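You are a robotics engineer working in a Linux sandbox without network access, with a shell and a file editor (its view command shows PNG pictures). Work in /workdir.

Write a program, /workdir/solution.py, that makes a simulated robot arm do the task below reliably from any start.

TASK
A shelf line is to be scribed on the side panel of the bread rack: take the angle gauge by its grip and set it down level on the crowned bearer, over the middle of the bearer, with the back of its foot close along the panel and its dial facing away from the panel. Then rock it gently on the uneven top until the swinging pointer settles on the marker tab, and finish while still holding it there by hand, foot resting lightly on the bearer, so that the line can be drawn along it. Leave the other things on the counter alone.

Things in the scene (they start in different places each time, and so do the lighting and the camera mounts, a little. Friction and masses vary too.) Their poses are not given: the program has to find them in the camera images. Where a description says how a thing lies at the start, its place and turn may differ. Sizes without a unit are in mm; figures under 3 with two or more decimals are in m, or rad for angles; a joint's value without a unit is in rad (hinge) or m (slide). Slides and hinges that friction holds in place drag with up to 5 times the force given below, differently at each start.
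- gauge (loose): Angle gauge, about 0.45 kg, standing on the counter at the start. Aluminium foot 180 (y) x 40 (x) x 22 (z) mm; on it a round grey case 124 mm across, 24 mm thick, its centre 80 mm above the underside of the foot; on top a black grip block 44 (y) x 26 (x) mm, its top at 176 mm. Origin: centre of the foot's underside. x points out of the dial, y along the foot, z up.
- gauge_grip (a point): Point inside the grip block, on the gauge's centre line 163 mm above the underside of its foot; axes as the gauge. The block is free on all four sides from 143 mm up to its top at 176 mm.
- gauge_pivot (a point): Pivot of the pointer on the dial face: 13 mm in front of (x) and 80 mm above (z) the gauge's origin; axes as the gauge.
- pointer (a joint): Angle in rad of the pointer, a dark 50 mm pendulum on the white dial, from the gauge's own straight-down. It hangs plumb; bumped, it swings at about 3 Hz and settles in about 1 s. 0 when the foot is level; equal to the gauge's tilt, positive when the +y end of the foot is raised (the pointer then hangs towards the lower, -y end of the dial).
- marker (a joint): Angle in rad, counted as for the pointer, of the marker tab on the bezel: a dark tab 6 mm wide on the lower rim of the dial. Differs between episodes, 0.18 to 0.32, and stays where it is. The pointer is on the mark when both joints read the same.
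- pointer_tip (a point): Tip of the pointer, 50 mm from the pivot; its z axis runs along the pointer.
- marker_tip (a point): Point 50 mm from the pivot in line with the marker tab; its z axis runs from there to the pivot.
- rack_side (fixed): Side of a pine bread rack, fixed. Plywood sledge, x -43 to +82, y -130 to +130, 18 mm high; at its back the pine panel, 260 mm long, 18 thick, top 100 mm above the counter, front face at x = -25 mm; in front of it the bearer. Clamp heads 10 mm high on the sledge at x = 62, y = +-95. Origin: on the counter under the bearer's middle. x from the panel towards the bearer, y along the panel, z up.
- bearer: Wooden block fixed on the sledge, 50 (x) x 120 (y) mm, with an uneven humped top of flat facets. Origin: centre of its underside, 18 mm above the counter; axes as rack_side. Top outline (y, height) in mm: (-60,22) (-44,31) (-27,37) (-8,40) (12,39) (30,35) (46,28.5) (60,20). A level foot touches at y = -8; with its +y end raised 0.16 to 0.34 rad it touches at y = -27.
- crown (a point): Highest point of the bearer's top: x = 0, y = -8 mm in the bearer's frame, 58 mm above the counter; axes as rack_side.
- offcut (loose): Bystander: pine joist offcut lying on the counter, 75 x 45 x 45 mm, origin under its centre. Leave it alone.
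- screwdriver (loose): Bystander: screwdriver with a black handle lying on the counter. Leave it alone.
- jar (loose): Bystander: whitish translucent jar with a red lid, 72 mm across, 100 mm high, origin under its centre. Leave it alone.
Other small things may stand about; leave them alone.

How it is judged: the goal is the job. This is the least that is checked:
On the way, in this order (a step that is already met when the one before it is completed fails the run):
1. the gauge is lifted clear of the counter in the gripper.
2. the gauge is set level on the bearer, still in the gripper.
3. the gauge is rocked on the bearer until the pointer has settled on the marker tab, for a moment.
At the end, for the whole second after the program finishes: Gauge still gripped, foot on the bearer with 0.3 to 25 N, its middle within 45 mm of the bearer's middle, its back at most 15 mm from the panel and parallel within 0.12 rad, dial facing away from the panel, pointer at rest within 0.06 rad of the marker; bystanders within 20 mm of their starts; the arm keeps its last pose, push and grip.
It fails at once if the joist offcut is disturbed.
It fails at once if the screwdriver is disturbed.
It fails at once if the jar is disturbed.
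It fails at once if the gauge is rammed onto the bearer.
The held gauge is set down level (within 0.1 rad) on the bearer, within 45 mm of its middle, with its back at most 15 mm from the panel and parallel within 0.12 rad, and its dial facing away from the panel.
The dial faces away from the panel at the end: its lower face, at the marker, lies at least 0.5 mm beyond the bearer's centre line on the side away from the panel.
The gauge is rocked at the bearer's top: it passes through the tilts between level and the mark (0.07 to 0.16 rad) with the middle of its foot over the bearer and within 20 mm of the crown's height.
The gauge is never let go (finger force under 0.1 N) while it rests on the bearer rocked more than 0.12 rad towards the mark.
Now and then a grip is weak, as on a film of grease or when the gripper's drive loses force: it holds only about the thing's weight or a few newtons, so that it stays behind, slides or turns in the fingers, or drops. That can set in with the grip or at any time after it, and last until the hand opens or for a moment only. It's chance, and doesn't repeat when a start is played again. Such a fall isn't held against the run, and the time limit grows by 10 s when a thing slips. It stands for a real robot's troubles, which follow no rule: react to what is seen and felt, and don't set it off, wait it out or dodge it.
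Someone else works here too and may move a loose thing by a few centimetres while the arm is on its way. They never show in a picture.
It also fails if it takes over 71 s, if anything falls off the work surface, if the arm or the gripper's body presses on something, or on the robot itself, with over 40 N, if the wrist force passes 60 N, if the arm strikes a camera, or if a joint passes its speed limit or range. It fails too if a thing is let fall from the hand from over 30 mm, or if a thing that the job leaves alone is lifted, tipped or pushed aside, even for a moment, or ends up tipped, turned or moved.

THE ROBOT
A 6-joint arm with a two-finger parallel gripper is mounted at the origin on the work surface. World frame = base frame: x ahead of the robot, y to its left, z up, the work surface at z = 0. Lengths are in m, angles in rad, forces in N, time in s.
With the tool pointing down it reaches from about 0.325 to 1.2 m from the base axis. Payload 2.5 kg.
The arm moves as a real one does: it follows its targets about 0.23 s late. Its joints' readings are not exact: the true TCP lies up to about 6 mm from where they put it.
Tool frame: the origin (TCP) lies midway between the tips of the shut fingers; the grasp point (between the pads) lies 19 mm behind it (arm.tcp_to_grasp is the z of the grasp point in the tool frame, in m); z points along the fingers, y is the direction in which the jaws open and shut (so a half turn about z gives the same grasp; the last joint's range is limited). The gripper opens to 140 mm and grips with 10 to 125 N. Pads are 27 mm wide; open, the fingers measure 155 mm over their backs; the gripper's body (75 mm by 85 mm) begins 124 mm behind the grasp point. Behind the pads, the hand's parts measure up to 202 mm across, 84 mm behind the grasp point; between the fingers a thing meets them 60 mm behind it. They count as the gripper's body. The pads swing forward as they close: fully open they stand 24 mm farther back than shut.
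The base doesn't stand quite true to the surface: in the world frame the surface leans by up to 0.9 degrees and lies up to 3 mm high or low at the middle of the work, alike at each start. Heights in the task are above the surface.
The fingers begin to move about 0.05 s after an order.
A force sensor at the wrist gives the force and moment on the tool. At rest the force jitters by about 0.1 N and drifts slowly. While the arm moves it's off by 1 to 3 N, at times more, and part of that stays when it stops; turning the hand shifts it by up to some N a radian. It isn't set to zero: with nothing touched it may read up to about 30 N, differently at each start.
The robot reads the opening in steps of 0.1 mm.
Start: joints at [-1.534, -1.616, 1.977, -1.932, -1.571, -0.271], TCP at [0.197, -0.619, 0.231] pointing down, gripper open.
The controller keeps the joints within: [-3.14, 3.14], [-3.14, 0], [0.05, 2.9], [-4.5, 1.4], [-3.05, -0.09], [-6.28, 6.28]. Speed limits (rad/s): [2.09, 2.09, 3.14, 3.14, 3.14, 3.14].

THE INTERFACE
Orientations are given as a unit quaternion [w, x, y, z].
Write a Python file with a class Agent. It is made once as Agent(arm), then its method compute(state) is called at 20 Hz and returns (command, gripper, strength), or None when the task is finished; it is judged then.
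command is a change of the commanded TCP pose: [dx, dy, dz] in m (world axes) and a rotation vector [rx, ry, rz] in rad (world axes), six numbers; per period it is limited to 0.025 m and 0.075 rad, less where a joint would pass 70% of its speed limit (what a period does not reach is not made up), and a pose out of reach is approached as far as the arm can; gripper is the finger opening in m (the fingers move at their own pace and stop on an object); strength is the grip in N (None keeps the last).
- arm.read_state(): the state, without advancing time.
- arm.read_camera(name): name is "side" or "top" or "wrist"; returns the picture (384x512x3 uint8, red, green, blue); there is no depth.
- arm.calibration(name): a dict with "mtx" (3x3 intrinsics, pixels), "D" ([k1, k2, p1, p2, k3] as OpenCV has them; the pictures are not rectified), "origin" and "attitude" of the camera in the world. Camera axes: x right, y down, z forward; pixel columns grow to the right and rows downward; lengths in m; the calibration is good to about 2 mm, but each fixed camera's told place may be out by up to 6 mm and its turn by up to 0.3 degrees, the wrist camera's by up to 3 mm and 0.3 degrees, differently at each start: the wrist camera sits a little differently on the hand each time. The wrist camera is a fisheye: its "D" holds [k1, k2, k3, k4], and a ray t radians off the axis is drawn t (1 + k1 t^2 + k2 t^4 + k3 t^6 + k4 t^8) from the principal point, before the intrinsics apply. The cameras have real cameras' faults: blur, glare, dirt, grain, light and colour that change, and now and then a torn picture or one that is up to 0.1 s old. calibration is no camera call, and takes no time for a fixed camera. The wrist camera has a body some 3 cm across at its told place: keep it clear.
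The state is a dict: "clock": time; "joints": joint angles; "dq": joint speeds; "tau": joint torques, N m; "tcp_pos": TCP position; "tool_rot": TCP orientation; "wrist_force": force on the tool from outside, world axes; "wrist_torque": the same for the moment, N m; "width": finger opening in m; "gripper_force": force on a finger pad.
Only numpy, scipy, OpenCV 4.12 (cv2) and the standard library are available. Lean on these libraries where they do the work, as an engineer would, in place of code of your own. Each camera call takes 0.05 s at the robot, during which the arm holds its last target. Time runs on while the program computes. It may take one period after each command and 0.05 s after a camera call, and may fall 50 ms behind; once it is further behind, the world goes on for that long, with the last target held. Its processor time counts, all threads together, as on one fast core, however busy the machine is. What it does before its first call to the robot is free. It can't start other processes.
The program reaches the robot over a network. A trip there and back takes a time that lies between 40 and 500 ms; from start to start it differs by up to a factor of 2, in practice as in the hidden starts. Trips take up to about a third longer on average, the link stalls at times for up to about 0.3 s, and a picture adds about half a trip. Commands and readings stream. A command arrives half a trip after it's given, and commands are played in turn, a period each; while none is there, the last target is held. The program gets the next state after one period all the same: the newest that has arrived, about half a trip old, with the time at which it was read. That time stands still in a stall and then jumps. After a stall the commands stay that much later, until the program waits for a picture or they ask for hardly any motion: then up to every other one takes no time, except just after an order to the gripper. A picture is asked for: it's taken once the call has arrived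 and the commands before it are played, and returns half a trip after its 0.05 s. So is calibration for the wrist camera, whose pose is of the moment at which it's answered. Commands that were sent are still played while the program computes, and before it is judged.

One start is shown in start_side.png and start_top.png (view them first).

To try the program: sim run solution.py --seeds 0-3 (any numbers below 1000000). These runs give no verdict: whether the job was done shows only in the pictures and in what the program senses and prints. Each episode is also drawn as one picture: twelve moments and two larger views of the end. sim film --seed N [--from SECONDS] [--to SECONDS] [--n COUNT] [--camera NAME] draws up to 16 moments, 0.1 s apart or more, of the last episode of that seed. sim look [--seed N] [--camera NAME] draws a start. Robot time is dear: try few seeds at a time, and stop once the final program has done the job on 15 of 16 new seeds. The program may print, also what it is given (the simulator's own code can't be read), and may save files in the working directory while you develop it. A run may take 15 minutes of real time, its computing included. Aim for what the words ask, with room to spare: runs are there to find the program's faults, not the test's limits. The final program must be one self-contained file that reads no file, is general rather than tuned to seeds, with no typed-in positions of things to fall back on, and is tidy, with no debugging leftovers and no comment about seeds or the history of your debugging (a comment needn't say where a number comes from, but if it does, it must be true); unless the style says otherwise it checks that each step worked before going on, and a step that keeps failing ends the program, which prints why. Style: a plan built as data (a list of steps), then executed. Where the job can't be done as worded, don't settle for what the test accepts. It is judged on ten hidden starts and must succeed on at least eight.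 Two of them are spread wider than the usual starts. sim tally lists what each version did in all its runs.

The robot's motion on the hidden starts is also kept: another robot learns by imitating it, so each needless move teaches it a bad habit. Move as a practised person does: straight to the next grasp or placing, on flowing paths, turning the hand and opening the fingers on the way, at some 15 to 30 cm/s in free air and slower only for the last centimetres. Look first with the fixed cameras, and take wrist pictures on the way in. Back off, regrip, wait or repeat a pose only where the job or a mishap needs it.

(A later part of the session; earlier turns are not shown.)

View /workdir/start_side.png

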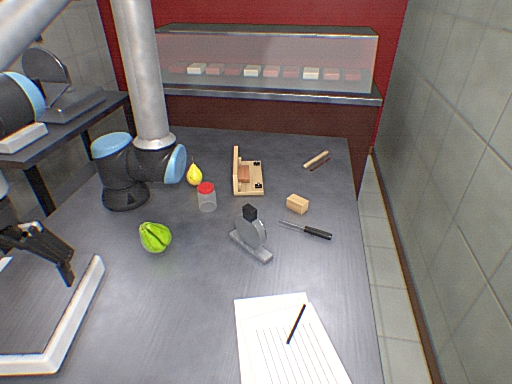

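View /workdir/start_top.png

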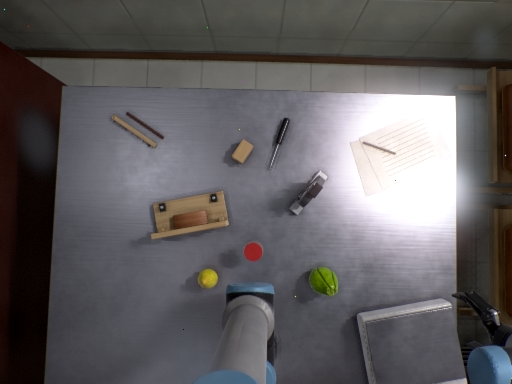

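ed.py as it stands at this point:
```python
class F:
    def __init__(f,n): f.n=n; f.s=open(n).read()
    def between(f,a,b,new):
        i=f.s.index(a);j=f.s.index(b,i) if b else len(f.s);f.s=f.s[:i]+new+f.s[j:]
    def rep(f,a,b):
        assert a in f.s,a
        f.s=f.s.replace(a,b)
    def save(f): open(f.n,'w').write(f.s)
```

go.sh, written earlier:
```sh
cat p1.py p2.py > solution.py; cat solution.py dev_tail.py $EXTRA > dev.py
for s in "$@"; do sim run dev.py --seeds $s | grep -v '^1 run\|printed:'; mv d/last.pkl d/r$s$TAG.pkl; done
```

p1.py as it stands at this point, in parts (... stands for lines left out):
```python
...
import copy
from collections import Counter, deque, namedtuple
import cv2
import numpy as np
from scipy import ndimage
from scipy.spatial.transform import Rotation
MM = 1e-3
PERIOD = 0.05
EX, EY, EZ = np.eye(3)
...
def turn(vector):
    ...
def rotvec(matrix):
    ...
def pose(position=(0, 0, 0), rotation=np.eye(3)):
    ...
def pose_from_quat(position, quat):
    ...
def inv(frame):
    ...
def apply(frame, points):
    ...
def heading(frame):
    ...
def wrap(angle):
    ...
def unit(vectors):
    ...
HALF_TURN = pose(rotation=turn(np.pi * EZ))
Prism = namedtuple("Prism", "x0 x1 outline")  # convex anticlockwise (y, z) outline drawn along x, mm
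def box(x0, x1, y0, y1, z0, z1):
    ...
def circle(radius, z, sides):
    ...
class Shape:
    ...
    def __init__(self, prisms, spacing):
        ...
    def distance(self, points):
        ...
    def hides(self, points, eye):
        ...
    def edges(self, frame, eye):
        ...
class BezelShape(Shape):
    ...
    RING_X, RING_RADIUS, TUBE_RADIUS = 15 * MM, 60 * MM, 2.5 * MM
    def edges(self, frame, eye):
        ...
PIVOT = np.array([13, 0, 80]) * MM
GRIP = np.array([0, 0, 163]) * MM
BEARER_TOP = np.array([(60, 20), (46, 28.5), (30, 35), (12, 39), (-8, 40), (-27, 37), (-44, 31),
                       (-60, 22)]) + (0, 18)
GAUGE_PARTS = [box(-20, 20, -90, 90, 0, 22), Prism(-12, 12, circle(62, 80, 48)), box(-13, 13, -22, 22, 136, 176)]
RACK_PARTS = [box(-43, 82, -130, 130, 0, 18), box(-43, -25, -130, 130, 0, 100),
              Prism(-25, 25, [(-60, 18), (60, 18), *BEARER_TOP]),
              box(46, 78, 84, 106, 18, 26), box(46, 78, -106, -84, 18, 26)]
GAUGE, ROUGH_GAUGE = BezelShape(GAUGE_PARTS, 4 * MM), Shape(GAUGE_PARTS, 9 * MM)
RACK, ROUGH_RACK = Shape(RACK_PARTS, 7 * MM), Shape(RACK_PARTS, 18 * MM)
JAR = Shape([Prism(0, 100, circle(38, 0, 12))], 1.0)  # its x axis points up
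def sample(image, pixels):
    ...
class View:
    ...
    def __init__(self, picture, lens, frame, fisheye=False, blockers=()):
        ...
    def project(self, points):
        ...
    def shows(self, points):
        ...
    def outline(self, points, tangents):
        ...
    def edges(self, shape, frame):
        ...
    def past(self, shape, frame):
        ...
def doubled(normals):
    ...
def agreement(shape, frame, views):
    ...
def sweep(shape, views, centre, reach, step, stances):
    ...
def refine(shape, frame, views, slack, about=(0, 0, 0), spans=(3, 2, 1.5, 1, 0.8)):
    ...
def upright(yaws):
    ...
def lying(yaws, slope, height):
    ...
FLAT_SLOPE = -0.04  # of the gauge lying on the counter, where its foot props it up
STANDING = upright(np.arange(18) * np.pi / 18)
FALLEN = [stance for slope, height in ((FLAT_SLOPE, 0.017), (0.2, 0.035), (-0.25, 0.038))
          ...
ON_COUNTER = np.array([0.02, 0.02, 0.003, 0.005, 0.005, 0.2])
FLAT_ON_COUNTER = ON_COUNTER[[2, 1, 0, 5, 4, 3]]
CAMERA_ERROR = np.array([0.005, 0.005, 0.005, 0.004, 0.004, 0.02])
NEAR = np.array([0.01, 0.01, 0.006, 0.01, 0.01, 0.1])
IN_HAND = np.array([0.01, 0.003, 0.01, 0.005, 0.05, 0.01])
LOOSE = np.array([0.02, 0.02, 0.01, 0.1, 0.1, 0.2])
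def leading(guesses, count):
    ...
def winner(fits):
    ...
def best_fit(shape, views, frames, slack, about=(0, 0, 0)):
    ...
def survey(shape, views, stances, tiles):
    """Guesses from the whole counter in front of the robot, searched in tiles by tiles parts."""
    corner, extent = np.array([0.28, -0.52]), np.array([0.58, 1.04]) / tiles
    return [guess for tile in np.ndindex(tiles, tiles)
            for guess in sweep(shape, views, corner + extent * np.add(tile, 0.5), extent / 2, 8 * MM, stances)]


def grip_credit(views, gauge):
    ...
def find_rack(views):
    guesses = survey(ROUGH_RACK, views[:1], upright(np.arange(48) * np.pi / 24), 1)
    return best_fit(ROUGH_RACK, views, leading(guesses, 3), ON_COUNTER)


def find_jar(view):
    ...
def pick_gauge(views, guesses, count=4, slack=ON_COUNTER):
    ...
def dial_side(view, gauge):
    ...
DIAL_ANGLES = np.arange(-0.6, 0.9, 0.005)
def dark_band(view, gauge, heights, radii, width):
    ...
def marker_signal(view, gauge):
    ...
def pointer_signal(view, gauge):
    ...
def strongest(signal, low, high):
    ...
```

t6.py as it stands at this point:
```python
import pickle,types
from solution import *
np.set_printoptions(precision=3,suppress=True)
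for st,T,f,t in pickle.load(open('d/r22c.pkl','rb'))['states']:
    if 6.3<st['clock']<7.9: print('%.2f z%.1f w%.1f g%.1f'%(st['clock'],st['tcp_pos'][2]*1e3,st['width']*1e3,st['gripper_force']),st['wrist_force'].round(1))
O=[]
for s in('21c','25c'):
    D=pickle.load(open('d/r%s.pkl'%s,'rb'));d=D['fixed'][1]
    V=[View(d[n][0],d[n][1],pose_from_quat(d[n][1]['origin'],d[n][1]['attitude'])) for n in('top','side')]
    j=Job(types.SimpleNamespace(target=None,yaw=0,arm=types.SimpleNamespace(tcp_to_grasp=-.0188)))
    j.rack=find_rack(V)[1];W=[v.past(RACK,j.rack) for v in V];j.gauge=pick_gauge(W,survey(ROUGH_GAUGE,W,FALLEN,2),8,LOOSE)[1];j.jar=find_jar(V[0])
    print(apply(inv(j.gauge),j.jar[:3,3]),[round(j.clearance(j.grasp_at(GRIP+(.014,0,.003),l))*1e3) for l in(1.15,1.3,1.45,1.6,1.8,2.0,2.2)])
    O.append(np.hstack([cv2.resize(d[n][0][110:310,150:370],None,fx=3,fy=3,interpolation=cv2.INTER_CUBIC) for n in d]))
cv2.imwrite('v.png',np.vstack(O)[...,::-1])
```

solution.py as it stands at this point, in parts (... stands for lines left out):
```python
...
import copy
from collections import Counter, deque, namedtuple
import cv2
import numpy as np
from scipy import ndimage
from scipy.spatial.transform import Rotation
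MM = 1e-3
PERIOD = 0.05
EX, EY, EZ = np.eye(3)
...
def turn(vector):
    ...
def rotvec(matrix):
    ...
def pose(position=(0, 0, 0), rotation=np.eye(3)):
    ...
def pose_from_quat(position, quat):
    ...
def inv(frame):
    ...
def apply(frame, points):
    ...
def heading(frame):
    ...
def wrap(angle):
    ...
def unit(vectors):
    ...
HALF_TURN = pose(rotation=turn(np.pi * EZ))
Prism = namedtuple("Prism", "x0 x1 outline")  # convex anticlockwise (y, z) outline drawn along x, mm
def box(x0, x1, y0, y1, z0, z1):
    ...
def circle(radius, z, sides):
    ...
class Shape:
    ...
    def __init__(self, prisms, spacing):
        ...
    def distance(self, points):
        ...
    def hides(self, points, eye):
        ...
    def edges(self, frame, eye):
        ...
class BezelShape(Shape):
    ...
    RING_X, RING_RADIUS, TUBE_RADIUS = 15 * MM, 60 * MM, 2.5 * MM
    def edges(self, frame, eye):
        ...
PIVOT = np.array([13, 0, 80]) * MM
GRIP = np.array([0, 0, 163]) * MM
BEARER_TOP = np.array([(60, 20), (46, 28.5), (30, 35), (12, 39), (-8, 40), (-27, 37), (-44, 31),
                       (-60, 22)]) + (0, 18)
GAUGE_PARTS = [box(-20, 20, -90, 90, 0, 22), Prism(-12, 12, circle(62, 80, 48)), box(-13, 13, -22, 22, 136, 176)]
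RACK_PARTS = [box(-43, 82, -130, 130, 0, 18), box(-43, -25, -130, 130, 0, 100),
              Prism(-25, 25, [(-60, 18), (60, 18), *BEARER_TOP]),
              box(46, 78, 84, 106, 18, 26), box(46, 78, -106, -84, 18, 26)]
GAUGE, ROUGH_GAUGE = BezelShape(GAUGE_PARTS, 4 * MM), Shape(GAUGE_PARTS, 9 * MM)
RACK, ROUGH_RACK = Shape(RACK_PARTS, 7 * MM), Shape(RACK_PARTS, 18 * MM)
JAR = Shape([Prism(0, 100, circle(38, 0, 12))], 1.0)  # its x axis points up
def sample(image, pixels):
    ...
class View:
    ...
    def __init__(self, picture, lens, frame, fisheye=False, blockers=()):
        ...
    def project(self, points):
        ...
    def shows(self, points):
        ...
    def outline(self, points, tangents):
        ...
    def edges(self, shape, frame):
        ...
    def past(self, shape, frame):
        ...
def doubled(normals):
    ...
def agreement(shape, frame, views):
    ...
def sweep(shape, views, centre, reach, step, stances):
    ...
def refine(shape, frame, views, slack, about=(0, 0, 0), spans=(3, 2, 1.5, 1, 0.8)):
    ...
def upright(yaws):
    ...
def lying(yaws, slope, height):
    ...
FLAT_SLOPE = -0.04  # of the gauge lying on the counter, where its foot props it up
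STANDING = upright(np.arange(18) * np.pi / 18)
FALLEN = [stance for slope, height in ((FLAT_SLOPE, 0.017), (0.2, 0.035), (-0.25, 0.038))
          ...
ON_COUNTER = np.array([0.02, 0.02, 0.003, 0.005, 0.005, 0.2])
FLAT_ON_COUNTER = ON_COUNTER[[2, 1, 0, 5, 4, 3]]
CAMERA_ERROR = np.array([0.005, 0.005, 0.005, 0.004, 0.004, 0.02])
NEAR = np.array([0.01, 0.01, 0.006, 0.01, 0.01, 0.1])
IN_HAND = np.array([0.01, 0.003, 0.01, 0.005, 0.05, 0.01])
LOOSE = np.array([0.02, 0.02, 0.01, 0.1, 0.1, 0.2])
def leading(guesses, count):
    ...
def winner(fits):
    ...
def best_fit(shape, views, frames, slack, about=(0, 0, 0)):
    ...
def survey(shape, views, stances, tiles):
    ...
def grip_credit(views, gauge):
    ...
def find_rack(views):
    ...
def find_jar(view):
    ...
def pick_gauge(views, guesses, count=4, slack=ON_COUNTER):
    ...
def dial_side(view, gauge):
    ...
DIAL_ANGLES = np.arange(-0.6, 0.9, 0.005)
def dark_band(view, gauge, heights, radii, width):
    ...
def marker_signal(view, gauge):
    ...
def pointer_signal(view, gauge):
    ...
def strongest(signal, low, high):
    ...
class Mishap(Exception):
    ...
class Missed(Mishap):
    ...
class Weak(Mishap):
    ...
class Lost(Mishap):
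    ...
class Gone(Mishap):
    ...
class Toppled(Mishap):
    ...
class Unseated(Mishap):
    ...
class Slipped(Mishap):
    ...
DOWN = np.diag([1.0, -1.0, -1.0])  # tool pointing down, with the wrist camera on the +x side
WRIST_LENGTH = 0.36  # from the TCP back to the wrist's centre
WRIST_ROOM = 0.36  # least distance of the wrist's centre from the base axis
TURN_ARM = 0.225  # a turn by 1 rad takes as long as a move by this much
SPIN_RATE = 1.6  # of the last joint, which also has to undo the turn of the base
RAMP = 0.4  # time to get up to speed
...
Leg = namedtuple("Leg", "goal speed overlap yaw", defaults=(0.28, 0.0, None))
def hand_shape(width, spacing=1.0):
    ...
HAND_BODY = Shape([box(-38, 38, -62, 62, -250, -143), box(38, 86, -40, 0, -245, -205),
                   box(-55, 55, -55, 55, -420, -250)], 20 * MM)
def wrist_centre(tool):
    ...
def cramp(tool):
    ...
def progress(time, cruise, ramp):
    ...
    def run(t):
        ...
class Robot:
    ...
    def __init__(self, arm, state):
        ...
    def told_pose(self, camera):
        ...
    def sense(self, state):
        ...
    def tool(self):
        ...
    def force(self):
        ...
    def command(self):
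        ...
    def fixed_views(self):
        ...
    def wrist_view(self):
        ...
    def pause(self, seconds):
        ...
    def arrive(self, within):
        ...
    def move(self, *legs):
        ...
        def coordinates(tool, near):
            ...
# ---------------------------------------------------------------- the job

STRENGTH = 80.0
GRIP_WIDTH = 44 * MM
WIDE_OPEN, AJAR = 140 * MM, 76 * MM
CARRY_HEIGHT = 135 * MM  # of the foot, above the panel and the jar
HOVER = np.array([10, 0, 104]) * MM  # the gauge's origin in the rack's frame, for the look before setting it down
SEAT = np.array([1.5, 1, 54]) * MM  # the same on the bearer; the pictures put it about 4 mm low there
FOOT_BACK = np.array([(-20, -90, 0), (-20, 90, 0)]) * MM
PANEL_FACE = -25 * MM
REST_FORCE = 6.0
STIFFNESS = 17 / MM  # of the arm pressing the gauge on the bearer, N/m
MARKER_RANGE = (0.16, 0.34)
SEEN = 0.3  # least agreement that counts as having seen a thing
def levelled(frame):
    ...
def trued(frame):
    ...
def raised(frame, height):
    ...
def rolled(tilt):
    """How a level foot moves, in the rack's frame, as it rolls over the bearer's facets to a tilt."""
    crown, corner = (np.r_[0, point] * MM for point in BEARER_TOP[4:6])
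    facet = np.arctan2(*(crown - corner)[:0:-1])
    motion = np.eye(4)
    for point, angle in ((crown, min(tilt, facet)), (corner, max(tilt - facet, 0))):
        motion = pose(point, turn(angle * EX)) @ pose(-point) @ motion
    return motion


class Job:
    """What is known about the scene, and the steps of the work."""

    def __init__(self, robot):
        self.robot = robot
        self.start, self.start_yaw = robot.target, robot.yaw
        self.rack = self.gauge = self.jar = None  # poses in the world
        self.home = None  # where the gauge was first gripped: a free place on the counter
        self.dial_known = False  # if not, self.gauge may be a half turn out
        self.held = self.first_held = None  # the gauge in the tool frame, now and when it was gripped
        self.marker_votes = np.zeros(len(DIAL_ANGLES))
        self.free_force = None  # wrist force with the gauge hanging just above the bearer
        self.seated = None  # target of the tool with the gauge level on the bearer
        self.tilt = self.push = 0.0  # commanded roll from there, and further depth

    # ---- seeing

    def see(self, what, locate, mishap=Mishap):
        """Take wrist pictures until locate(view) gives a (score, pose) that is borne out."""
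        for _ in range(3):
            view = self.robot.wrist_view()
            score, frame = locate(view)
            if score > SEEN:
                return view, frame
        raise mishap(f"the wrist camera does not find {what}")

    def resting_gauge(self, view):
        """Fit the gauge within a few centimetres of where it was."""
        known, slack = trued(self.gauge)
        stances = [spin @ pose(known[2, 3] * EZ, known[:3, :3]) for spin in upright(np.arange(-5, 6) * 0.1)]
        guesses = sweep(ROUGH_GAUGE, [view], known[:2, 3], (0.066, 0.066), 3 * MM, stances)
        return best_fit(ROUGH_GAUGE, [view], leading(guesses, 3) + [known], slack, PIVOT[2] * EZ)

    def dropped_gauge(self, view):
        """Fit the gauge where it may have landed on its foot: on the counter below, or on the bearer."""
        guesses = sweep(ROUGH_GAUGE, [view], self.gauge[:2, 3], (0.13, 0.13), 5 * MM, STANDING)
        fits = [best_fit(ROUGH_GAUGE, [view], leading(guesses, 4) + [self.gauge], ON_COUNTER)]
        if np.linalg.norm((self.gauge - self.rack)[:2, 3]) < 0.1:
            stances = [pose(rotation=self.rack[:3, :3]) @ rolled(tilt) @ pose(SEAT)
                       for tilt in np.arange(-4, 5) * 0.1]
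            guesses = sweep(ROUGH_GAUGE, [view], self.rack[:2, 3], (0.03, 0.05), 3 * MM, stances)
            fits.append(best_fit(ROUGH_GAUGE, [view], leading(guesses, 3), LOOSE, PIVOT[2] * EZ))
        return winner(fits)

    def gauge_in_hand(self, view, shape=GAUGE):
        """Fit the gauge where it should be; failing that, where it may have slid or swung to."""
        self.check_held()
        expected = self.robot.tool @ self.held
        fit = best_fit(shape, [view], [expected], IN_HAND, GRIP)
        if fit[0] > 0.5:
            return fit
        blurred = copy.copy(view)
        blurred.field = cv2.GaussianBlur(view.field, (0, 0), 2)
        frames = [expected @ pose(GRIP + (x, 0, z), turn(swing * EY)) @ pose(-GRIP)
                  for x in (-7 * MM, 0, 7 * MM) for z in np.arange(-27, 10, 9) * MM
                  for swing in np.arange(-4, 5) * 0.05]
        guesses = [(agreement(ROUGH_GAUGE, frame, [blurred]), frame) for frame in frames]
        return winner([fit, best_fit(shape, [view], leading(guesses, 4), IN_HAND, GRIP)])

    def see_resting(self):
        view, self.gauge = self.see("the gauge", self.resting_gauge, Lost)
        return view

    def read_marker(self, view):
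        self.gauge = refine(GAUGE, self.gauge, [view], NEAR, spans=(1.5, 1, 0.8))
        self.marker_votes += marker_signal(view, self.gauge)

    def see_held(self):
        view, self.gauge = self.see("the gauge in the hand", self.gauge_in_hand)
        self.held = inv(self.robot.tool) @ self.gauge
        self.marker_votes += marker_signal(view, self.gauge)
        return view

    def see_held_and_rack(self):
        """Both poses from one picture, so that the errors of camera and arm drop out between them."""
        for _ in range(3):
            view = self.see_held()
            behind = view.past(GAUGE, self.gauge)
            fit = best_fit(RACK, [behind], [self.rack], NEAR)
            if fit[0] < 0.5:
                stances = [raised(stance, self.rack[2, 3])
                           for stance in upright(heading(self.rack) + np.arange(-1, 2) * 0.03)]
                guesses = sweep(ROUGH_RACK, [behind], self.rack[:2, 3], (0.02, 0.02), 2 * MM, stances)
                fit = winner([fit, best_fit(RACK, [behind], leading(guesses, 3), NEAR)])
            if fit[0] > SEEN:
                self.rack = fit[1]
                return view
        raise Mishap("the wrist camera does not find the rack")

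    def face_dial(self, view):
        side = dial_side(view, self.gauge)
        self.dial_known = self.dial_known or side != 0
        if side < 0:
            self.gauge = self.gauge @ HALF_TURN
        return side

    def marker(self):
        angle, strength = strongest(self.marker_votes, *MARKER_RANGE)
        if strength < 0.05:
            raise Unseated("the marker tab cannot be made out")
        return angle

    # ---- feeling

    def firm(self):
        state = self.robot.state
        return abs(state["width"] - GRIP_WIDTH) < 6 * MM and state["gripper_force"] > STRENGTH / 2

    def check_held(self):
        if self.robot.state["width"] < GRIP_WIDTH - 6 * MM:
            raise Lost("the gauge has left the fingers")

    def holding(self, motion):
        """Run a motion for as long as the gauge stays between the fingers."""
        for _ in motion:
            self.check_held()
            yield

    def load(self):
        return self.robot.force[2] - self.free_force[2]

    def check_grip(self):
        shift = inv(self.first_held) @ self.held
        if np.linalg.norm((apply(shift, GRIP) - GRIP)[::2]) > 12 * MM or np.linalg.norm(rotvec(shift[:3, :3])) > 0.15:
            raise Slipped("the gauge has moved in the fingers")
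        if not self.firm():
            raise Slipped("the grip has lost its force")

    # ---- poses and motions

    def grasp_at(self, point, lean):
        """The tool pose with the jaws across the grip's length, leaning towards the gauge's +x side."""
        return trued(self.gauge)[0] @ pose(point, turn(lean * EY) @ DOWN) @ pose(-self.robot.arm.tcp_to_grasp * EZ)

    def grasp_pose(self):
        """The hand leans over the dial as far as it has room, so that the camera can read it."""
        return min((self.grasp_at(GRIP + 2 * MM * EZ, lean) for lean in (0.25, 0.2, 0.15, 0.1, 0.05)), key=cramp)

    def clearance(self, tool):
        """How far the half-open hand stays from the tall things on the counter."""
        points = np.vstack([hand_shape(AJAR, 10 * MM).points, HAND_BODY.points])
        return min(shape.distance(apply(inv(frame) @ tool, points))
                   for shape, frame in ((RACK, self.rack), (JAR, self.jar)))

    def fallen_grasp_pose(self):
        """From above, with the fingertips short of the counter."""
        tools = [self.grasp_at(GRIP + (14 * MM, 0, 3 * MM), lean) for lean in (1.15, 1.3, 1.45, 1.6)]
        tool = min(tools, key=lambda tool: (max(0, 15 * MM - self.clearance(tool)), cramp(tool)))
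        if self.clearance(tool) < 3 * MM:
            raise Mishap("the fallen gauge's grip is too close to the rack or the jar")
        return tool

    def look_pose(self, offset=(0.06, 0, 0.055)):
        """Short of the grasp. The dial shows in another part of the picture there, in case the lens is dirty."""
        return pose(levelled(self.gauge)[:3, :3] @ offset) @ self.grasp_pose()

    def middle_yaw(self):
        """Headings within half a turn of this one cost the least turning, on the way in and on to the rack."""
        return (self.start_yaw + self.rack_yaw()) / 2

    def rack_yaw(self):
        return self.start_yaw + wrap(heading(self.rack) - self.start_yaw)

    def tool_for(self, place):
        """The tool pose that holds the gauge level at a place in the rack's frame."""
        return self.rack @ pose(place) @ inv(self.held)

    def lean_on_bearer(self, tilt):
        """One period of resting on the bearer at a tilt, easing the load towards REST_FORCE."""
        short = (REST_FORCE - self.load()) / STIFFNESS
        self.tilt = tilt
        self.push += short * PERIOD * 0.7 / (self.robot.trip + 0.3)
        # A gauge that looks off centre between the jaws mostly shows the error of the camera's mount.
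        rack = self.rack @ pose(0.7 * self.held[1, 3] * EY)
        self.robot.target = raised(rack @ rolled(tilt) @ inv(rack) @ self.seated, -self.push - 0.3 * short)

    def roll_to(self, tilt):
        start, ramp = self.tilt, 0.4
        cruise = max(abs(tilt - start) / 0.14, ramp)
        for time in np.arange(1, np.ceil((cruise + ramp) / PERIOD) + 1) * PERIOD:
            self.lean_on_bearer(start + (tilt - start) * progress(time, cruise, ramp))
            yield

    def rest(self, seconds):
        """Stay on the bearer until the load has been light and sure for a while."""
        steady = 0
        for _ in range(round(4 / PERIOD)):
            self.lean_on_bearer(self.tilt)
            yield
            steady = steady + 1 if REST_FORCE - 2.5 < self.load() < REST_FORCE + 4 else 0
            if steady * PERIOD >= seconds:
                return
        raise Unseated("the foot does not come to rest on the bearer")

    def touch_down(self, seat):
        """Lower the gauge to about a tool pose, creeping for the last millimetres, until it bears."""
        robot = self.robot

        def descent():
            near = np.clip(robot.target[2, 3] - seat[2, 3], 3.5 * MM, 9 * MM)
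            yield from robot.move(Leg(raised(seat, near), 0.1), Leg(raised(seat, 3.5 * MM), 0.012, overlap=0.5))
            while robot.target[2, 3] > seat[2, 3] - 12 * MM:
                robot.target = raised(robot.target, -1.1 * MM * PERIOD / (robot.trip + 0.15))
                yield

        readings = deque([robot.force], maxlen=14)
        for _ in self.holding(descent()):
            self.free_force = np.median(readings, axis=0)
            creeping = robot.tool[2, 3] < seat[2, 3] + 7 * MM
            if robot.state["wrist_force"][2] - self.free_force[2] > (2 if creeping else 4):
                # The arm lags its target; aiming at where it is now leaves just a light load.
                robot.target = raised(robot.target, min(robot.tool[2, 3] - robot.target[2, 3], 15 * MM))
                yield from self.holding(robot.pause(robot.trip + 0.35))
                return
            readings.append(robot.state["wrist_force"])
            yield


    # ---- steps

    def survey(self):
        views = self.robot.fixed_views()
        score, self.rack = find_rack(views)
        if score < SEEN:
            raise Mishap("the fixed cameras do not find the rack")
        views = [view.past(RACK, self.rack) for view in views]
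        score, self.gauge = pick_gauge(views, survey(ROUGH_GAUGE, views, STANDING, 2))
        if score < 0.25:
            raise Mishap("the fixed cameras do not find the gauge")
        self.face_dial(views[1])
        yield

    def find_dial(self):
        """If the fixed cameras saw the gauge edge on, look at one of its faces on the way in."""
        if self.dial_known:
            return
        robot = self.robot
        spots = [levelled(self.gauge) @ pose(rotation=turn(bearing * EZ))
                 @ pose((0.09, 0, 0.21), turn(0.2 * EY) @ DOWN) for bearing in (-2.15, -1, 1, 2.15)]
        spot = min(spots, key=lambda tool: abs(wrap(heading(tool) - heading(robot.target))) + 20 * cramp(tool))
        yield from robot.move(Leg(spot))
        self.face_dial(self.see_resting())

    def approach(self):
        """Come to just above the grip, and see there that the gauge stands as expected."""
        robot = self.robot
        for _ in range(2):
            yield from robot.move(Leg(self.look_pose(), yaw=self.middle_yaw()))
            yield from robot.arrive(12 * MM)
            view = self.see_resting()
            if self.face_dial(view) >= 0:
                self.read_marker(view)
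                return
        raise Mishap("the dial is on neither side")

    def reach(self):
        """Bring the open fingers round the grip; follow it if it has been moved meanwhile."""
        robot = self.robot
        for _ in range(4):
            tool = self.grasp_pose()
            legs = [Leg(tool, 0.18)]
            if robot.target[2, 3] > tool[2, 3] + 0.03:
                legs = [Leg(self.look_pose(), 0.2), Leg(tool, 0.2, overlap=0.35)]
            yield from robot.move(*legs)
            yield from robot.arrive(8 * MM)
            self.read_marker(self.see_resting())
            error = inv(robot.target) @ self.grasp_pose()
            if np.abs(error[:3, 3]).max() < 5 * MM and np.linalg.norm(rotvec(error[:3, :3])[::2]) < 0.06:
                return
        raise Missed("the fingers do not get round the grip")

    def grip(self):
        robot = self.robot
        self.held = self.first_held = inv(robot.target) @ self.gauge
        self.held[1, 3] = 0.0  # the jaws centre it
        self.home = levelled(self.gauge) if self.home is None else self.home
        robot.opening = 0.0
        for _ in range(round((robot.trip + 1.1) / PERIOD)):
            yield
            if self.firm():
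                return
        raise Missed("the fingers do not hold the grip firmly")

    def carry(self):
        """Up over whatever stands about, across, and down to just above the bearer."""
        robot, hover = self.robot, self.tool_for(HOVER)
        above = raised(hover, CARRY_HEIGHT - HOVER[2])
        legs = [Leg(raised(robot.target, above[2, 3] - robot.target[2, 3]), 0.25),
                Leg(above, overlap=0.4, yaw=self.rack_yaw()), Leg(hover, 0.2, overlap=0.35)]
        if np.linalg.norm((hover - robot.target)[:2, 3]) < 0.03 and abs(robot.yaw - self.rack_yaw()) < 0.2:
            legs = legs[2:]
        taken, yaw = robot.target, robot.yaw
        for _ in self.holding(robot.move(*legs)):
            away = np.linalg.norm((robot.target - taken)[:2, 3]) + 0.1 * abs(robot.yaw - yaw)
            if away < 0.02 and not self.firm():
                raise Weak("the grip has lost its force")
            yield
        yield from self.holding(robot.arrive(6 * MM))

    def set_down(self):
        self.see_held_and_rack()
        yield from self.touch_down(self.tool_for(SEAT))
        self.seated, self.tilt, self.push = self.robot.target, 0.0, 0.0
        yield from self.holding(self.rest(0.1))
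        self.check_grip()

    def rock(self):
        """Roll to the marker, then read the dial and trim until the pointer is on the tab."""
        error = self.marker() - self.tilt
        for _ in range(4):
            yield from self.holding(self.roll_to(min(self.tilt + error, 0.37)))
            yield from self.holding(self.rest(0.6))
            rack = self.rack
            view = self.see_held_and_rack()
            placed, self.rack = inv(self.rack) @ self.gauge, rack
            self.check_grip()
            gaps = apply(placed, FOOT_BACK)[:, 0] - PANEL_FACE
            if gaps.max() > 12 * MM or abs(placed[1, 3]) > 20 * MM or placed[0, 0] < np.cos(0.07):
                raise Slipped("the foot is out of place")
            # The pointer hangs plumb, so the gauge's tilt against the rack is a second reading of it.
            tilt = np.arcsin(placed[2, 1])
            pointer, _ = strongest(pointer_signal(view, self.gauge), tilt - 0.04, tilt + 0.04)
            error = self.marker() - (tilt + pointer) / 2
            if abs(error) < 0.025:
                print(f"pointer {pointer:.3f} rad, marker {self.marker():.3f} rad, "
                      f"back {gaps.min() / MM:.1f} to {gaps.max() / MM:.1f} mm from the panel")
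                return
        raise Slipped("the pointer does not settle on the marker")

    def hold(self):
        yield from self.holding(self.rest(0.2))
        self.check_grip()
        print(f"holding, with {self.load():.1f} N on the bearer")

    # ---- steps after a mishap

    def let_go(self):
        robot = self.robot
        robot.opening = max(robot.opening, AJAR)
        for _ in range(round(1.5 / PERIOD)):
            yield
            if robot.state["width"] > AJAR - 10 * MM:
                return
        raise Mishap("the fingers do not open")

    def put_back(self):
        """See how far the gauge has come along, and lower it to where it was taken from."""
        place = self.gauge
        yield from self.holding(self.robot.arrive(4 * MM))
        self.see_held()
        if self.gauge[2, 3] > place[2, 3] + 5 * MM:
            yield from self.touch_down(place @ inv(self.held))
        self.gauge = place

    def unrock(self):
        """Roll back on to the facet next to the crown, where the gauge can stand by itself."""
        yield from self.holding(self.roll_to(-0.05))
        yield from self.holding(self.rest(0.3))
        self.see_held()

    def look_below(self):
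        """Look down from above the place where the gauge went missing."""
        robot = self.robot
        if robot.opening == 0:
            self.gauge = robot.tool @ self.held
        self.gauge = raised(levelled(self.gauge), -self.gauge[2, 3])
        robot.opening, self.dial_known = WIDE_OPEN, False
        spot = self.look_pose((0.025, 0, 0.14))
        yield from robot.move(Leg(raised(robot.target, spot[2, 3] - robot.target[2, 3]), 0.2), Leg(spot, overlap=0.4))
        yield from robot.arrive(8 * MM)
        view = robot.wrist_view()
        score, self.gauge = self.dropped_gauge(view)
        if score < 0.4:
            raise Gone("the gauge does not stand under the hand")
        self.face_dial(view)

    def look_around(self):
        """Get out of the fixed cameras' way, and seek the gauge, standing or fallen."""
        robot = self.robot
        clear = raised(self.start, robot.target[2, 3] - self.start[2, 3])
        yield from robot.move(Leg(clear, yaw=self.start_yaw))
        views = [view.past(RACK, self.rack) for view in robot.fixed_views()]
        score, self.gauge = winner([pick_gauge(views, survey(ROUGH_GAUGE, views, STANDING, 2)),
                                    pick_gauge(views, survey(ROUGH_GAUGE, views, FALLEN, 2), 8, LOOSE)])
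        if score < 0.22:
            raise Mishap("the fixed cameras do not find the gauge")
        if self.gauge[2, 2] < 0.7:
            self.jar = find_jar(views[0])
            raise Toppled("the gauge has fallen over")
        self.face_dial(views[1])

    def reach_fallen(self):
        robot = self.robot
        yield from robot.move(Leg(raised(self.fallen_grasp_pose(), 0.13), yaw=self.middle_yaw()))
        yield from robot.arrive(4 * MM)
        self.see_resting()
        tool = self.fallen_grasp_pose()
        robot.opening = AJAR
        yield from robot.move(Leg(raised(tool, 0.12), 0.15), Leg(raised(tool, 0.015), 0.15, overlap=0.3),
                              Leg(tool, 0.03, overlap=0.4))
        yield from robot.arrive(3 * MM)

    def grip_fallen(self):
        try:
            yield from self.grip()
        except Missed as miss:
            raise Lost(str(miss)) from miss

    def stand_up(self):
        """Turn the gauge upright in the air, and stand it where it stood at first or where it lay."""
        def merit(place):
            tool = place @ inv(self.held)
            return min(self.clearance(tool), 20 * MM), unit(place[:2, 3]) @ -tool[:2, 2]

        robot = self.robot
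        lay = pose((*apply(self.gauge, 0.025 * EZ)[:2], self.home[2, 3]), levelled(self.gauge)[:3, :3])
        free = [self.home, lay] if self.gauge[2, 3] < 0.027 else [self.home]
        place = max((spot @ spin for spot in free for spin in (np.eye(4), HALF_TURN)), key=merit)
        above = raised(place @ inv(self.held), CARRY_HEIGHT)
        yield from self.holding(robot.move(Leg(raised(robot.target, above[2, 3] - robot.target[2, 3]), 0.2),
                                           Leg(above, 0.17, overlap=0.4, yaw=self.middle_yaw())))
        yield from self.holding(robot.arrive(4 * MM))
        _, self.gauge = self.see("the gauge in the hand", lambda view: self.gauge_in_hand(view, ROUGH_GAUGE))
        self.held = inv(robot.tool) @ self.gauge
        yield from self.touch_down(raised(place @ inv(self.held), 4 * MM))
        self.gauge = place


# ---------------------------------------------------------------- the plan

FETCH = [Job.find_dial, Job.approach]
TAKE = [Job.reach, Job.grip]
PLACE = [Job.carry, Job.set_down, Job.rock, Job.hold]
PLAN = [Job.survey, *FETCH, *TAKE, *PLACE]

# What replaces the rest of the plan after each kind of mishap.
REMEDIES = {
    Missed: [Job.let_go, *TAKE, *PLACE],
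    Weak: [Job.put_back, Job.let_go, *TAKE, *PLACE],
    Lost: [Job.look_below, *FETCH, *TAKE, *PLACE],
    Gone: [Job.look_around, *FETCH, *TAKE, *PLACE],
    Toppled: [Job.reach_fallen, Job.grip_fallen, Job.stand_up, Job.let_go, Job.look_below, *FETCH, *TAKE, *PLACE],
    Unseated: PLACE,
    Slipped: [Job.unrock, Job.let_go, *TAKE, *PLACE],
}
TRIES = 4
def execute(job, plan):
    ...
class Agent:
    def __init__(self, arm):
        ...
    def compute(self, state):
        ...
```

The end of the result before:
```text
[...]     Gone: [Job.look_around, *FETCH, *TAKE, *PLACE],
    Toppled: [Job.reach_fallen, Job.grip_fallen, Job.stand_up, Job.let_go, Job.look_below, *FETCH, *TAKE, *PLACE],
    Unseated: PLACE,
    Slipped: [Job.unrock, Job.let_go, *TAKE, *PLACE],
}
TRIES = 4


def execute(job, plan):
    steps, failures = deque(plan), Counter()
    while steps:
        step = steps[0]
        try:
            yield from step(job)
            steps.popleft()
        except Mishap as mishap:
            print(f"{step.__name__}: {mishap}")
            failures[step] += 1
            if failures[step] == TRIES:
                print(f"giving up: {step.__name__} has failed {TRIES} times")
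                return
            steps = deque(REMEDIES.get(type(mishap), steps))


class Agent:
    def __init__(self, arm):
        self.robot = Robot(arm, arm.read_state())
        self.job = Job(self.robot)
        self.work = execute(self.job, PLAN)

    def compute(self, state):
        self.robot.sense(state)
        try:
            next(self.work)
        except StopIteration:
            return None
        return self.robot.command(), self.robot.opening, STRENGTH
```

```bash
cd /workdir; python3 - <<'E'
from ed import F
f=F('p2.py')
f.rep("        self.dial_known = False  #","        self.taken = None  # where it was last gripped, until it has been carried off\n        self.dial_known = False  #")
f.rep("        robot.opening = 0.0\n","        self.taken, robot.opening = self.gauge, 0.0\n")
f.between("        taken, yaw = robot.target","        yield from self.holding(robot.arrive(6",'''        start, yaw = robot.target, robot.yaw
        for _ in self.holding(robot.move(*legs)):
            if np.linalg.norm((robot.target - start)[:2, 3]) + 0.1 * abs(robot.yaw - yaw) > 0.02:
                self.taken = None
            if self.taken is not None and not self.firm():
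                raise Weak("the grip has lost its force")
            yield
        self.taken = None
''')
f.between("        place = self.gauge\n","    def unrock",'''        yield from self.holding(self.robot.arrive(4 * MM))
        self.see_held()
        if self.gauge[2, 3] > self.taken[2, 3] + 5 * MM:
            yield from self.touch_down(self.taken @ inv(self.held))
        self.gauge = self.taken

''')
f.rep("[1.5, 1, 54]","[0.5, 1, 54]")
f.rep("\n\n\n    # ---- steps\n","\n\n    # ---- steps\n")
f.rep("survey(ROUGH","search_counter(ROUGH")
f.rep("    facet = np.arctan2(*(crown - corner)[:0:-1])","    facet = np.arctan2(crown[2] - corner[2], crown[1] - corner[1])")
f.rep('''    def survey(self):
''','''    def survey(self):
        """Find the rack, the gauge and, if it shows, the side of its dial with the fixed cameras."""
''')
f.rep('''    def set_down(self):
''','''    def set_down(self):
        """Line the foot up with the panel and lower it, level, on to the crown."""
''')
f.save()
f=F('p1.py');f.rep("survey(","search_counter(");f.rep("searched in tiles by tiles parts","split into a grid with `tiles` parts a side");f.save()
E
cat > inj_touch.py <<'E'
def _probe(j):
    r=j.robot
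    yield from r.move(Leg(raised(r.target,.002),.01)); yield from r.pause(.8)
    print('  load in the air %.2f'%j.load()); f0=r.force; p0=r.tool[:3,3]; x=j.rack[:3,0]
    for i in range(150):
        r.target=pose(-x*1e-4)@r.target; yield
        if (r.state['wrist_force']-f0)@x>1.5: break
    print('  gap by touch %.1f mm'%((p0-r.tool[:3,3])@x*1e3))
PLAN.append(_probe)
E
EXTRA=inj_touch.py TAG=g bash go.sh 28
```

```text
seed 28: ran (29.21 s, 0.34 s of it while the program computed)
  peaks (forces smoothed over 0.04 s; joint_speed as a share of its limit): {'wrist_N': 8.47, 'joint_speed': 0.55}
      pick 0.39 [ 0.422  0.277 -0.004] [-0.016 -0.005  1.   ]
      stand 0.39 [ 6.2  8.5 -3. ] mm [-1. 17. 25.] mrad [ 0.426  0.287 -0.007] 0.30
      stand 0.65 [ 5.8  8.8 -1.3] mm [  0.   9. -18.] mrad [ 0.423  0.277 -0.008] -2.86
      stand 0.60 [-0.6  0.1  0.8] mm [-1.  0.  9.] mrad [ 0.424  0.277 -0.008] -2.85
      held 0.61 [ 0.4  0.  -3.7] mm [ -2. -16.  -2.] mrad mk 0.270 0.14 F 81
      rack 0.66 [ 590.72  -210.949   -1.344] [-0.002 -0.008 -0.008]
      touch at -2.5 mm, t 17.9
      held 0.60 [ 0.6 -0.5  2.3] mm [-2.  5. -3.] mrad mk 0.260 0.17 F 81
      rack 0.68 [ 590.893 -210.66     0.007] [-0.001 -0.008 -0.012]
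    pointer 0.265 rad, marker 0.260 rad, back 6.0 to 6.2 mm from the panel
    holding, with 5.8 N on the bearer
      load in the air 0.50
      gap by touch 8.8 mm
      end load 0.2
seed 28 drawn, picture: /workdir/pics/film_52_28.png
```

```bash
cd /workdir; python3 - <<'E'
from ed import F
f=F('p2.py')
f.between("HOVER =","FOOT_BACK",'''# The gauge's origin in the rack's frame: for the look before setting it down, and on the bearer.
# Wrist pictures put the held gauge about 4 mm too low and 2 mm too near the panel; SEAT allows for that.
HOVER = np.array([10, 0, 104]) * MM
SEAT = np.array([-1.3, 1, 54]) * MM
''')
f.rep("gaps.max() > 12 * MM","gaps.max() > 10 * MM")
f.rep('f"back {gaps','f"back seen {gaps')
f.save()
E
cat p1.py p2.py > solution.py; python3 -c "import solution" && sim run solution.py --seeds 100-107 | grep -v 'printed:' | sed 's/(forces smoothed.*limit)//'
```

```text
seed 100: ran (18.17 s, 0.42 s of it while the program computed)
  peaks : {'wrist_N': 9.18, 'joint_speed': 0.32}
    pointer 0.240 rad, marker 0.250 rad, back seen 3.4 to 3.7 mm from the panel
    holding, with 5.7 N on the bearer
seed 101: ran (21.13 s, 0.33 s of it while the program computed)
  peaks : {'wrist_N': 9.1, 'joint_speed': 0.3}
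    pointer 0.230 rad, marker 0.240 rad, back seen 2.6 to 3.3 mm from the panel
    holding, with 6.0 N on the bearer
seed 102: ran (20.87 s, 0.46 s of it while the program computed)
  peaks : {'wrist_N': 12.05, 'joint_speed': 0.5}; upsets: ['gauge was moved 26 mm at 4.3 s']
    pointer 0.305 rad, marker 0.305 rad, back seen 3.8 to 4.3 mm from the panel
    holding, with 5.7 N on the bearer
seed 103: stopped at 9.87 s: the force at the wrist passed 60 N (9.87 s, 0.38 s of it while the program computed)
  peaks : {'wrist_N': 67.84, 'joint_speed': 0.4}; upsets: ['gauge was moved 18 mm at 3.6 s']
    carry: the grip has lost its force
seed 104: ran (26.37 s, 0.6 s of it while the program computed)
  peaks : {'wrist_N': 11.32, 'joint_speed': 0.28}
    carry: the grip has lost its force
    put_back: the gauge has left the fingers
    pointer 0.220 rad, marker 0.215 rad, back seen 3.3 to 3.7 mm from the panel
    holding, with 5.9 N on the bearer
seed 105: ran (22.32 s, 0.39 s of it while the program computed)
  peaks : {'wrist_N': 11.97, 'joint_speed': 0.3}; upsets: ['gauge was moved 29 mm at 6.9 s']
    pointer 0.245 rad, marker 0.260 rad, back seen 2.7 to 3.1 mm from the panel
    holding, with 6.0 N on the bearer
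seed 106: ran (17.62 s, 0.32 s of it while the program computed)
  peaks : {'wrist_N': 9.4, 'joint_speed': 0.28}
    pointer 0.180 rad, marker 0.185 rad, back seen 3.2 to 3.5 mm from the panel
    holding, with 6.5 N on the bearer
seed 107: ran (18.46 s, 0.36 s of it while the program computed)
  peaks : {'wrist_N': 9.8, 'joint_speed': 0.5}
    pointer 0.195 rad, marker 0.215 rad, back seen 3.7 to 4.0 mm from the panel
    holding, with 5.1 N on the bearer
seed 100 drawn, picture: /workdir/pics/film_60_100.png
seed 101 drawn, picture: /workdir/pics/film_60_101.png
seed 102 drawn, picture: /workdir/pics/film_60_102.png
seed 103 drawn, picture: /workdir/pics/film_60_103.png
seed 104 drawn, picture: /workdir/pics/film_60_104.png
seed 105 drawn, picture: /workdir/pics/film_60_105.png
seed 106 drawn, picture: /workdir/pics/film_60_106.png
seed 107 drawn, picture: /workdir/pics/film_60_107.png
8 run
```

```bash
cd /workdir; f=$(sim film --seed 103 --from 6.8 --to 9.87 --n 16 --camera wrist | grep -o '/workdir.*png'); cp $f v.png
```

View /workdir/v.png

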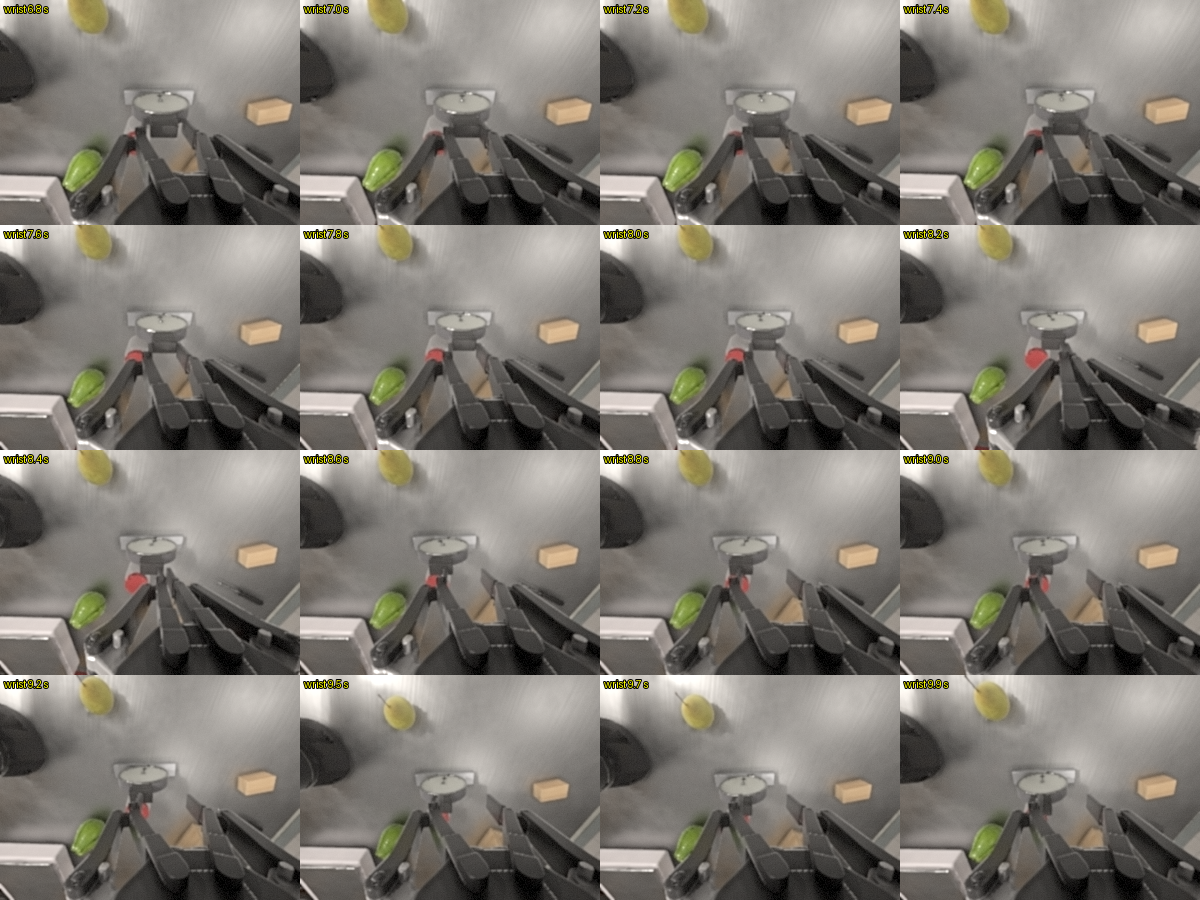

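```bash
cd /workdir; python3 - <<'E'
from ed import F
f=F('p2.py')
f.rep("robot.opening = max(robot.opening, AJAR)","robot.opening = WIDE_OPEN")
f.rep('> AJAR - 10 * MM:','> AJAR:')
f.rep('''    def put_back''','''    def look_again(self):
        """The fingers may have shifted the gauge: find it afresh before the hand moves."""
        self.see_resting()
        yield

    def put_back''')
f.rep('''        self.see_held()
        if self.gauge[2, 3] > self.taken''','''        self.see_held()
        yield from self.holding(self.robot.pause(2 * PERIOD))  # it may have slid out meanwhile
        if self.gauge[2, 3] > self.taken''')
f.rep("Job.let_go, *TAKE","Job.let_go, Job.look_again, *TAKE")
f.between("        robot.opening, self.dial_known = WIDE_OPEN, False","        yield from robot.arrive(8 * MM)\n        view = robot.wrist",'''        self.dial_known = False
        spot, low = self.look_pose((0.025, 0, 0.14)), robot.tool[2, 3]
        for _ in robot.move(Leg(raised(robot.target, spot[2, 3] - robot.target[2, 3]), 0.2), Leg(spot, overlap=0.4)):
            # Shut fingers may be resting on the grip, and would drag it if they opened there.
            if robot.state["width"] > GRIP_WIDTH - 6 * MM or robot.target[2, 3] > min(low + 0.02, spot[2, 3] - 0.03):
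                robot.opening = WIDE_OPEN
            yield
''')
f.rep("robot.target[2, 3] > tool[2, 3] + 0.03:","robot.target[2, 3] > tool[2, 3] + 0.025:")
f.save()
E
mk(){ cat > inj_$1.py <<E
_A2=Agent
class Agent(_A2):
    t0=t1=None; done=False
    def compute(s,st):
        ro=s.robot
        if s.t0 is None and s.job.held is not None and s.job.firm(): s.t0=st['clock']; s.z=ro.target[2,3]
        if s.t0 and ro.opening>0: s.done=True
        on=s.t0 and not s.done
        if on:
            if s.t1 is None and ro.target[2,3]>s.z+$2: s.t1=st['clock']; print('  INJECT',s.t1)
            st=dict(st,gripper_force=19. if s.t1 else 80.)
        r=super().compute(st)
        if r and on and ro.opening==0 and not (s.t1 and st['clock']>s.t1+$3): return r[0],0.046,r[2]
        return r
E
}
mk w1 0.012 0.75; mk w2 0.004 9; EXTRA=inj_w1.py TAG=h bash go.sh 103; EXTRA=inj_w2.py TAG=i bash go.sh 103; python3 -c "
import pickle
for st,T,f,t in pickle.load(open('d/r103h.pkl','rb'))['states'][::2]:
    if 6.8<st['clock']<10: print('%.2f z%.1f w%.1f'%(st['clock'],st['tcp_pos'][2]*1e3,st['width']*1e3),st['wrist_force'].round(1))"
```

```text
seed 103: ran (22.21 s, 0.52 s of it while the program computed)
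  peaks (forces smoothed over 0.04 s; joint_speed as a share of its limit): {'wrist_N': 9.83, 'joint_speed': 0.4}; upsets: ['gauge was moved 18 mm at 3.6 s']
      pick 0.49 [0.419 0.043 0.006] [-0.    -0.004  1.   ]
      stand 0.61 [-23.   -1.1 -10.7] mm [ -3.   9. -30.] mrad [ 0.425  0.021 -0.005] 1.79
      stand 0.60 [-0.9  0.1  0.7] mm [  3.   5. -15.] mrad [ 0.427  0.018 -0.007] 1.79
      INJECT 7.2917
    carry: the grip has lost its force
      held 0.61 [  0.6  -3.3 -25.2] mm [-1.  2.  4.] mrad mk 0.195 1.15 F 0
      stand 0.58 [-0.6 -3.6 -0.4] mm [ 5. -1. -1.] mrad [ 0.431  0.019 -0.007] 1.79
      stand 0.60 [-0.9  0.1 -0.2] mm [-2.  1. -3.] mrad [ 0.431  0.018 -0.007] 1.79
      held 0.66 [ 1.4 -4.2  0.3] mm [  7. -16.  -1.] mrad mk 0.200 0.47 F 81
      rack 0.71 [ 621.451 -290.59     0.216] [ 0.003  0.004 -0.203]
      touch at 0.8 mm, t 17.7
      held 0.64 [ 0.1 -0.3  0.1] mm [-1.  1. -0.] mrad mk 0.215 0.19 F 81
      rack 0.73 [ 621.665 -290.776    1.211] [ 0.002  0.003 -0.2  ]
    pointer 0.190 rad, marker 0.200 rad, back seen 3.5 to 4.0 mm from the panel
    holding, with 5.3 N on the bearer
      end load 5.4
seed 103 drawn, picture: /workdir/pics/film_61_103.png
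seed 103: ran (21.23 s, 0.49 s of it while the program computed)
  peaks (forces smoothed over 0.04 s; joint_speed as a share of its limit): {'wrist_N': 8.06, 'joint_speed': 0.4}; upsets: ['gauge was moved 18 mm at 3.6 s']
      pick 0.49 [0.419 0.043 0.006] [-0.    -0.004  1.   ]
      stand 0.61 [-23.1  -1.1 -10.7] mm [ -4.   9. -29.] mrad [ 0.425  0.021 -0.005] 1.79
      stand 0.61 [-0.8  0.1  0.7] mm [  2.   5. -15.] mrad [ 0.427  0.018 -0.007] 1.79
      INJECT 7.0833
    carry: the grip has lost its force
      held 0.62 [  0.5  -3.5 -15.4] mm [-1.  1.  3.] mrad mk 0.195 1.21 F 0
      stand 0.58 [ 0.1 -2.9 -0.2] mm [ 4. -0. -1.] mrad [ 0.43   0.019 -0.007] 1.79
      stand 0.58 [ 0.1 -0.2 -0.4] mm [ 0.  1. -2.] mrad [ 0.43   0.02  -0.007] 1.79
      held 0.65 [ 0.5 -4.2  0.2] mm [  6. -15.  -0.] mrad mk 0.195 0.17 F 81
      rack 0.70 [ 621.353 -290.565   -0.028] [ 0.001  0.005 -0.202]
      touch at 0.8 mm, t 16.7
      held 0.66 [ 0.4 -0.2  0.6] mm [-1.  1. -2.] mrad mk 0.200 0.59 F 81
      rack 0.71 [ 621.505 -290.746    1.258] [ 0.002  0.005 -0.2  ]
    pointer 0.185 rad, marker 0.200 rad, back seen 3.7 to 4.4 mm from the panel
    holding, with 5.6 N on the bearer
      end load 5.6
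seed 103 drawn, picture: /workdir/pics/film_62_103.png
6.83 z138.6 w86.4 [ 1.6  0.2 19.2]
6.94 z138.6 w57.2 [ 1.7  0.3 19.3]
7.03 z139.1 w41.7 [ 1.9 -1.9 23.5]
7.14 z139.0 w41.7 [ 2.6 -0.5 23. ]
7.22 z139.0 w41.7 [ 2.7 -0.4 23. ]
7.33 z139.0 w44.0 [ 3.9 -0.1 16.6]
7.42 z139.3 w46.0 [ 1.8  0.4 19.1]
7.54 z144.2 w46.0 [ 1.5  0.3 18.7]
7.64 z152.8 w46.0 [ 2.  -0.  19.6]
7.73 z158.7 w46.0 [ 1.6  0.4 19.8]
7.83 z162.0 w46.0 [ 1.5  0.3 19.6]
8.32 z164.8 w46.0 [ 1.9  0.1 19.3]
8.43 z164.9 w46.0 [ 1.9  0.  19.3]
8.55 z165.4 w39.2 [ 1.7 -2.  23. ]
8.64 z164.9 w59.5 [ 1.5  0.2 19.1]
8.74 z164.9 w84.5 [ 1.5  0.3 19.4]
9.13 z164.9 w140.0 [ 1.4  0.2 19.2]
9.22 z164.9 w140.0 [ 1.5  0.2 19.2]
9.33 z164.9 w140.0 [ 1.5  0.2 19.2]
9.42 z165.0 w140.0 [ 1.4  0.1 18.8]
9.51 z165.7 w140.0 [ 1.5 -0.4 18.3]
9.64 z169.4 w140.0 [ 1.7 -0.4 18.7]
9.72 z173.7 w140.0 [ 1.9  0.  19.1]
9.84 z180.6 w140.0 [ 1.1  1.2 20.3]
9.93 z183.9 w140.0 [ 1.7  1.7 20.2]
```

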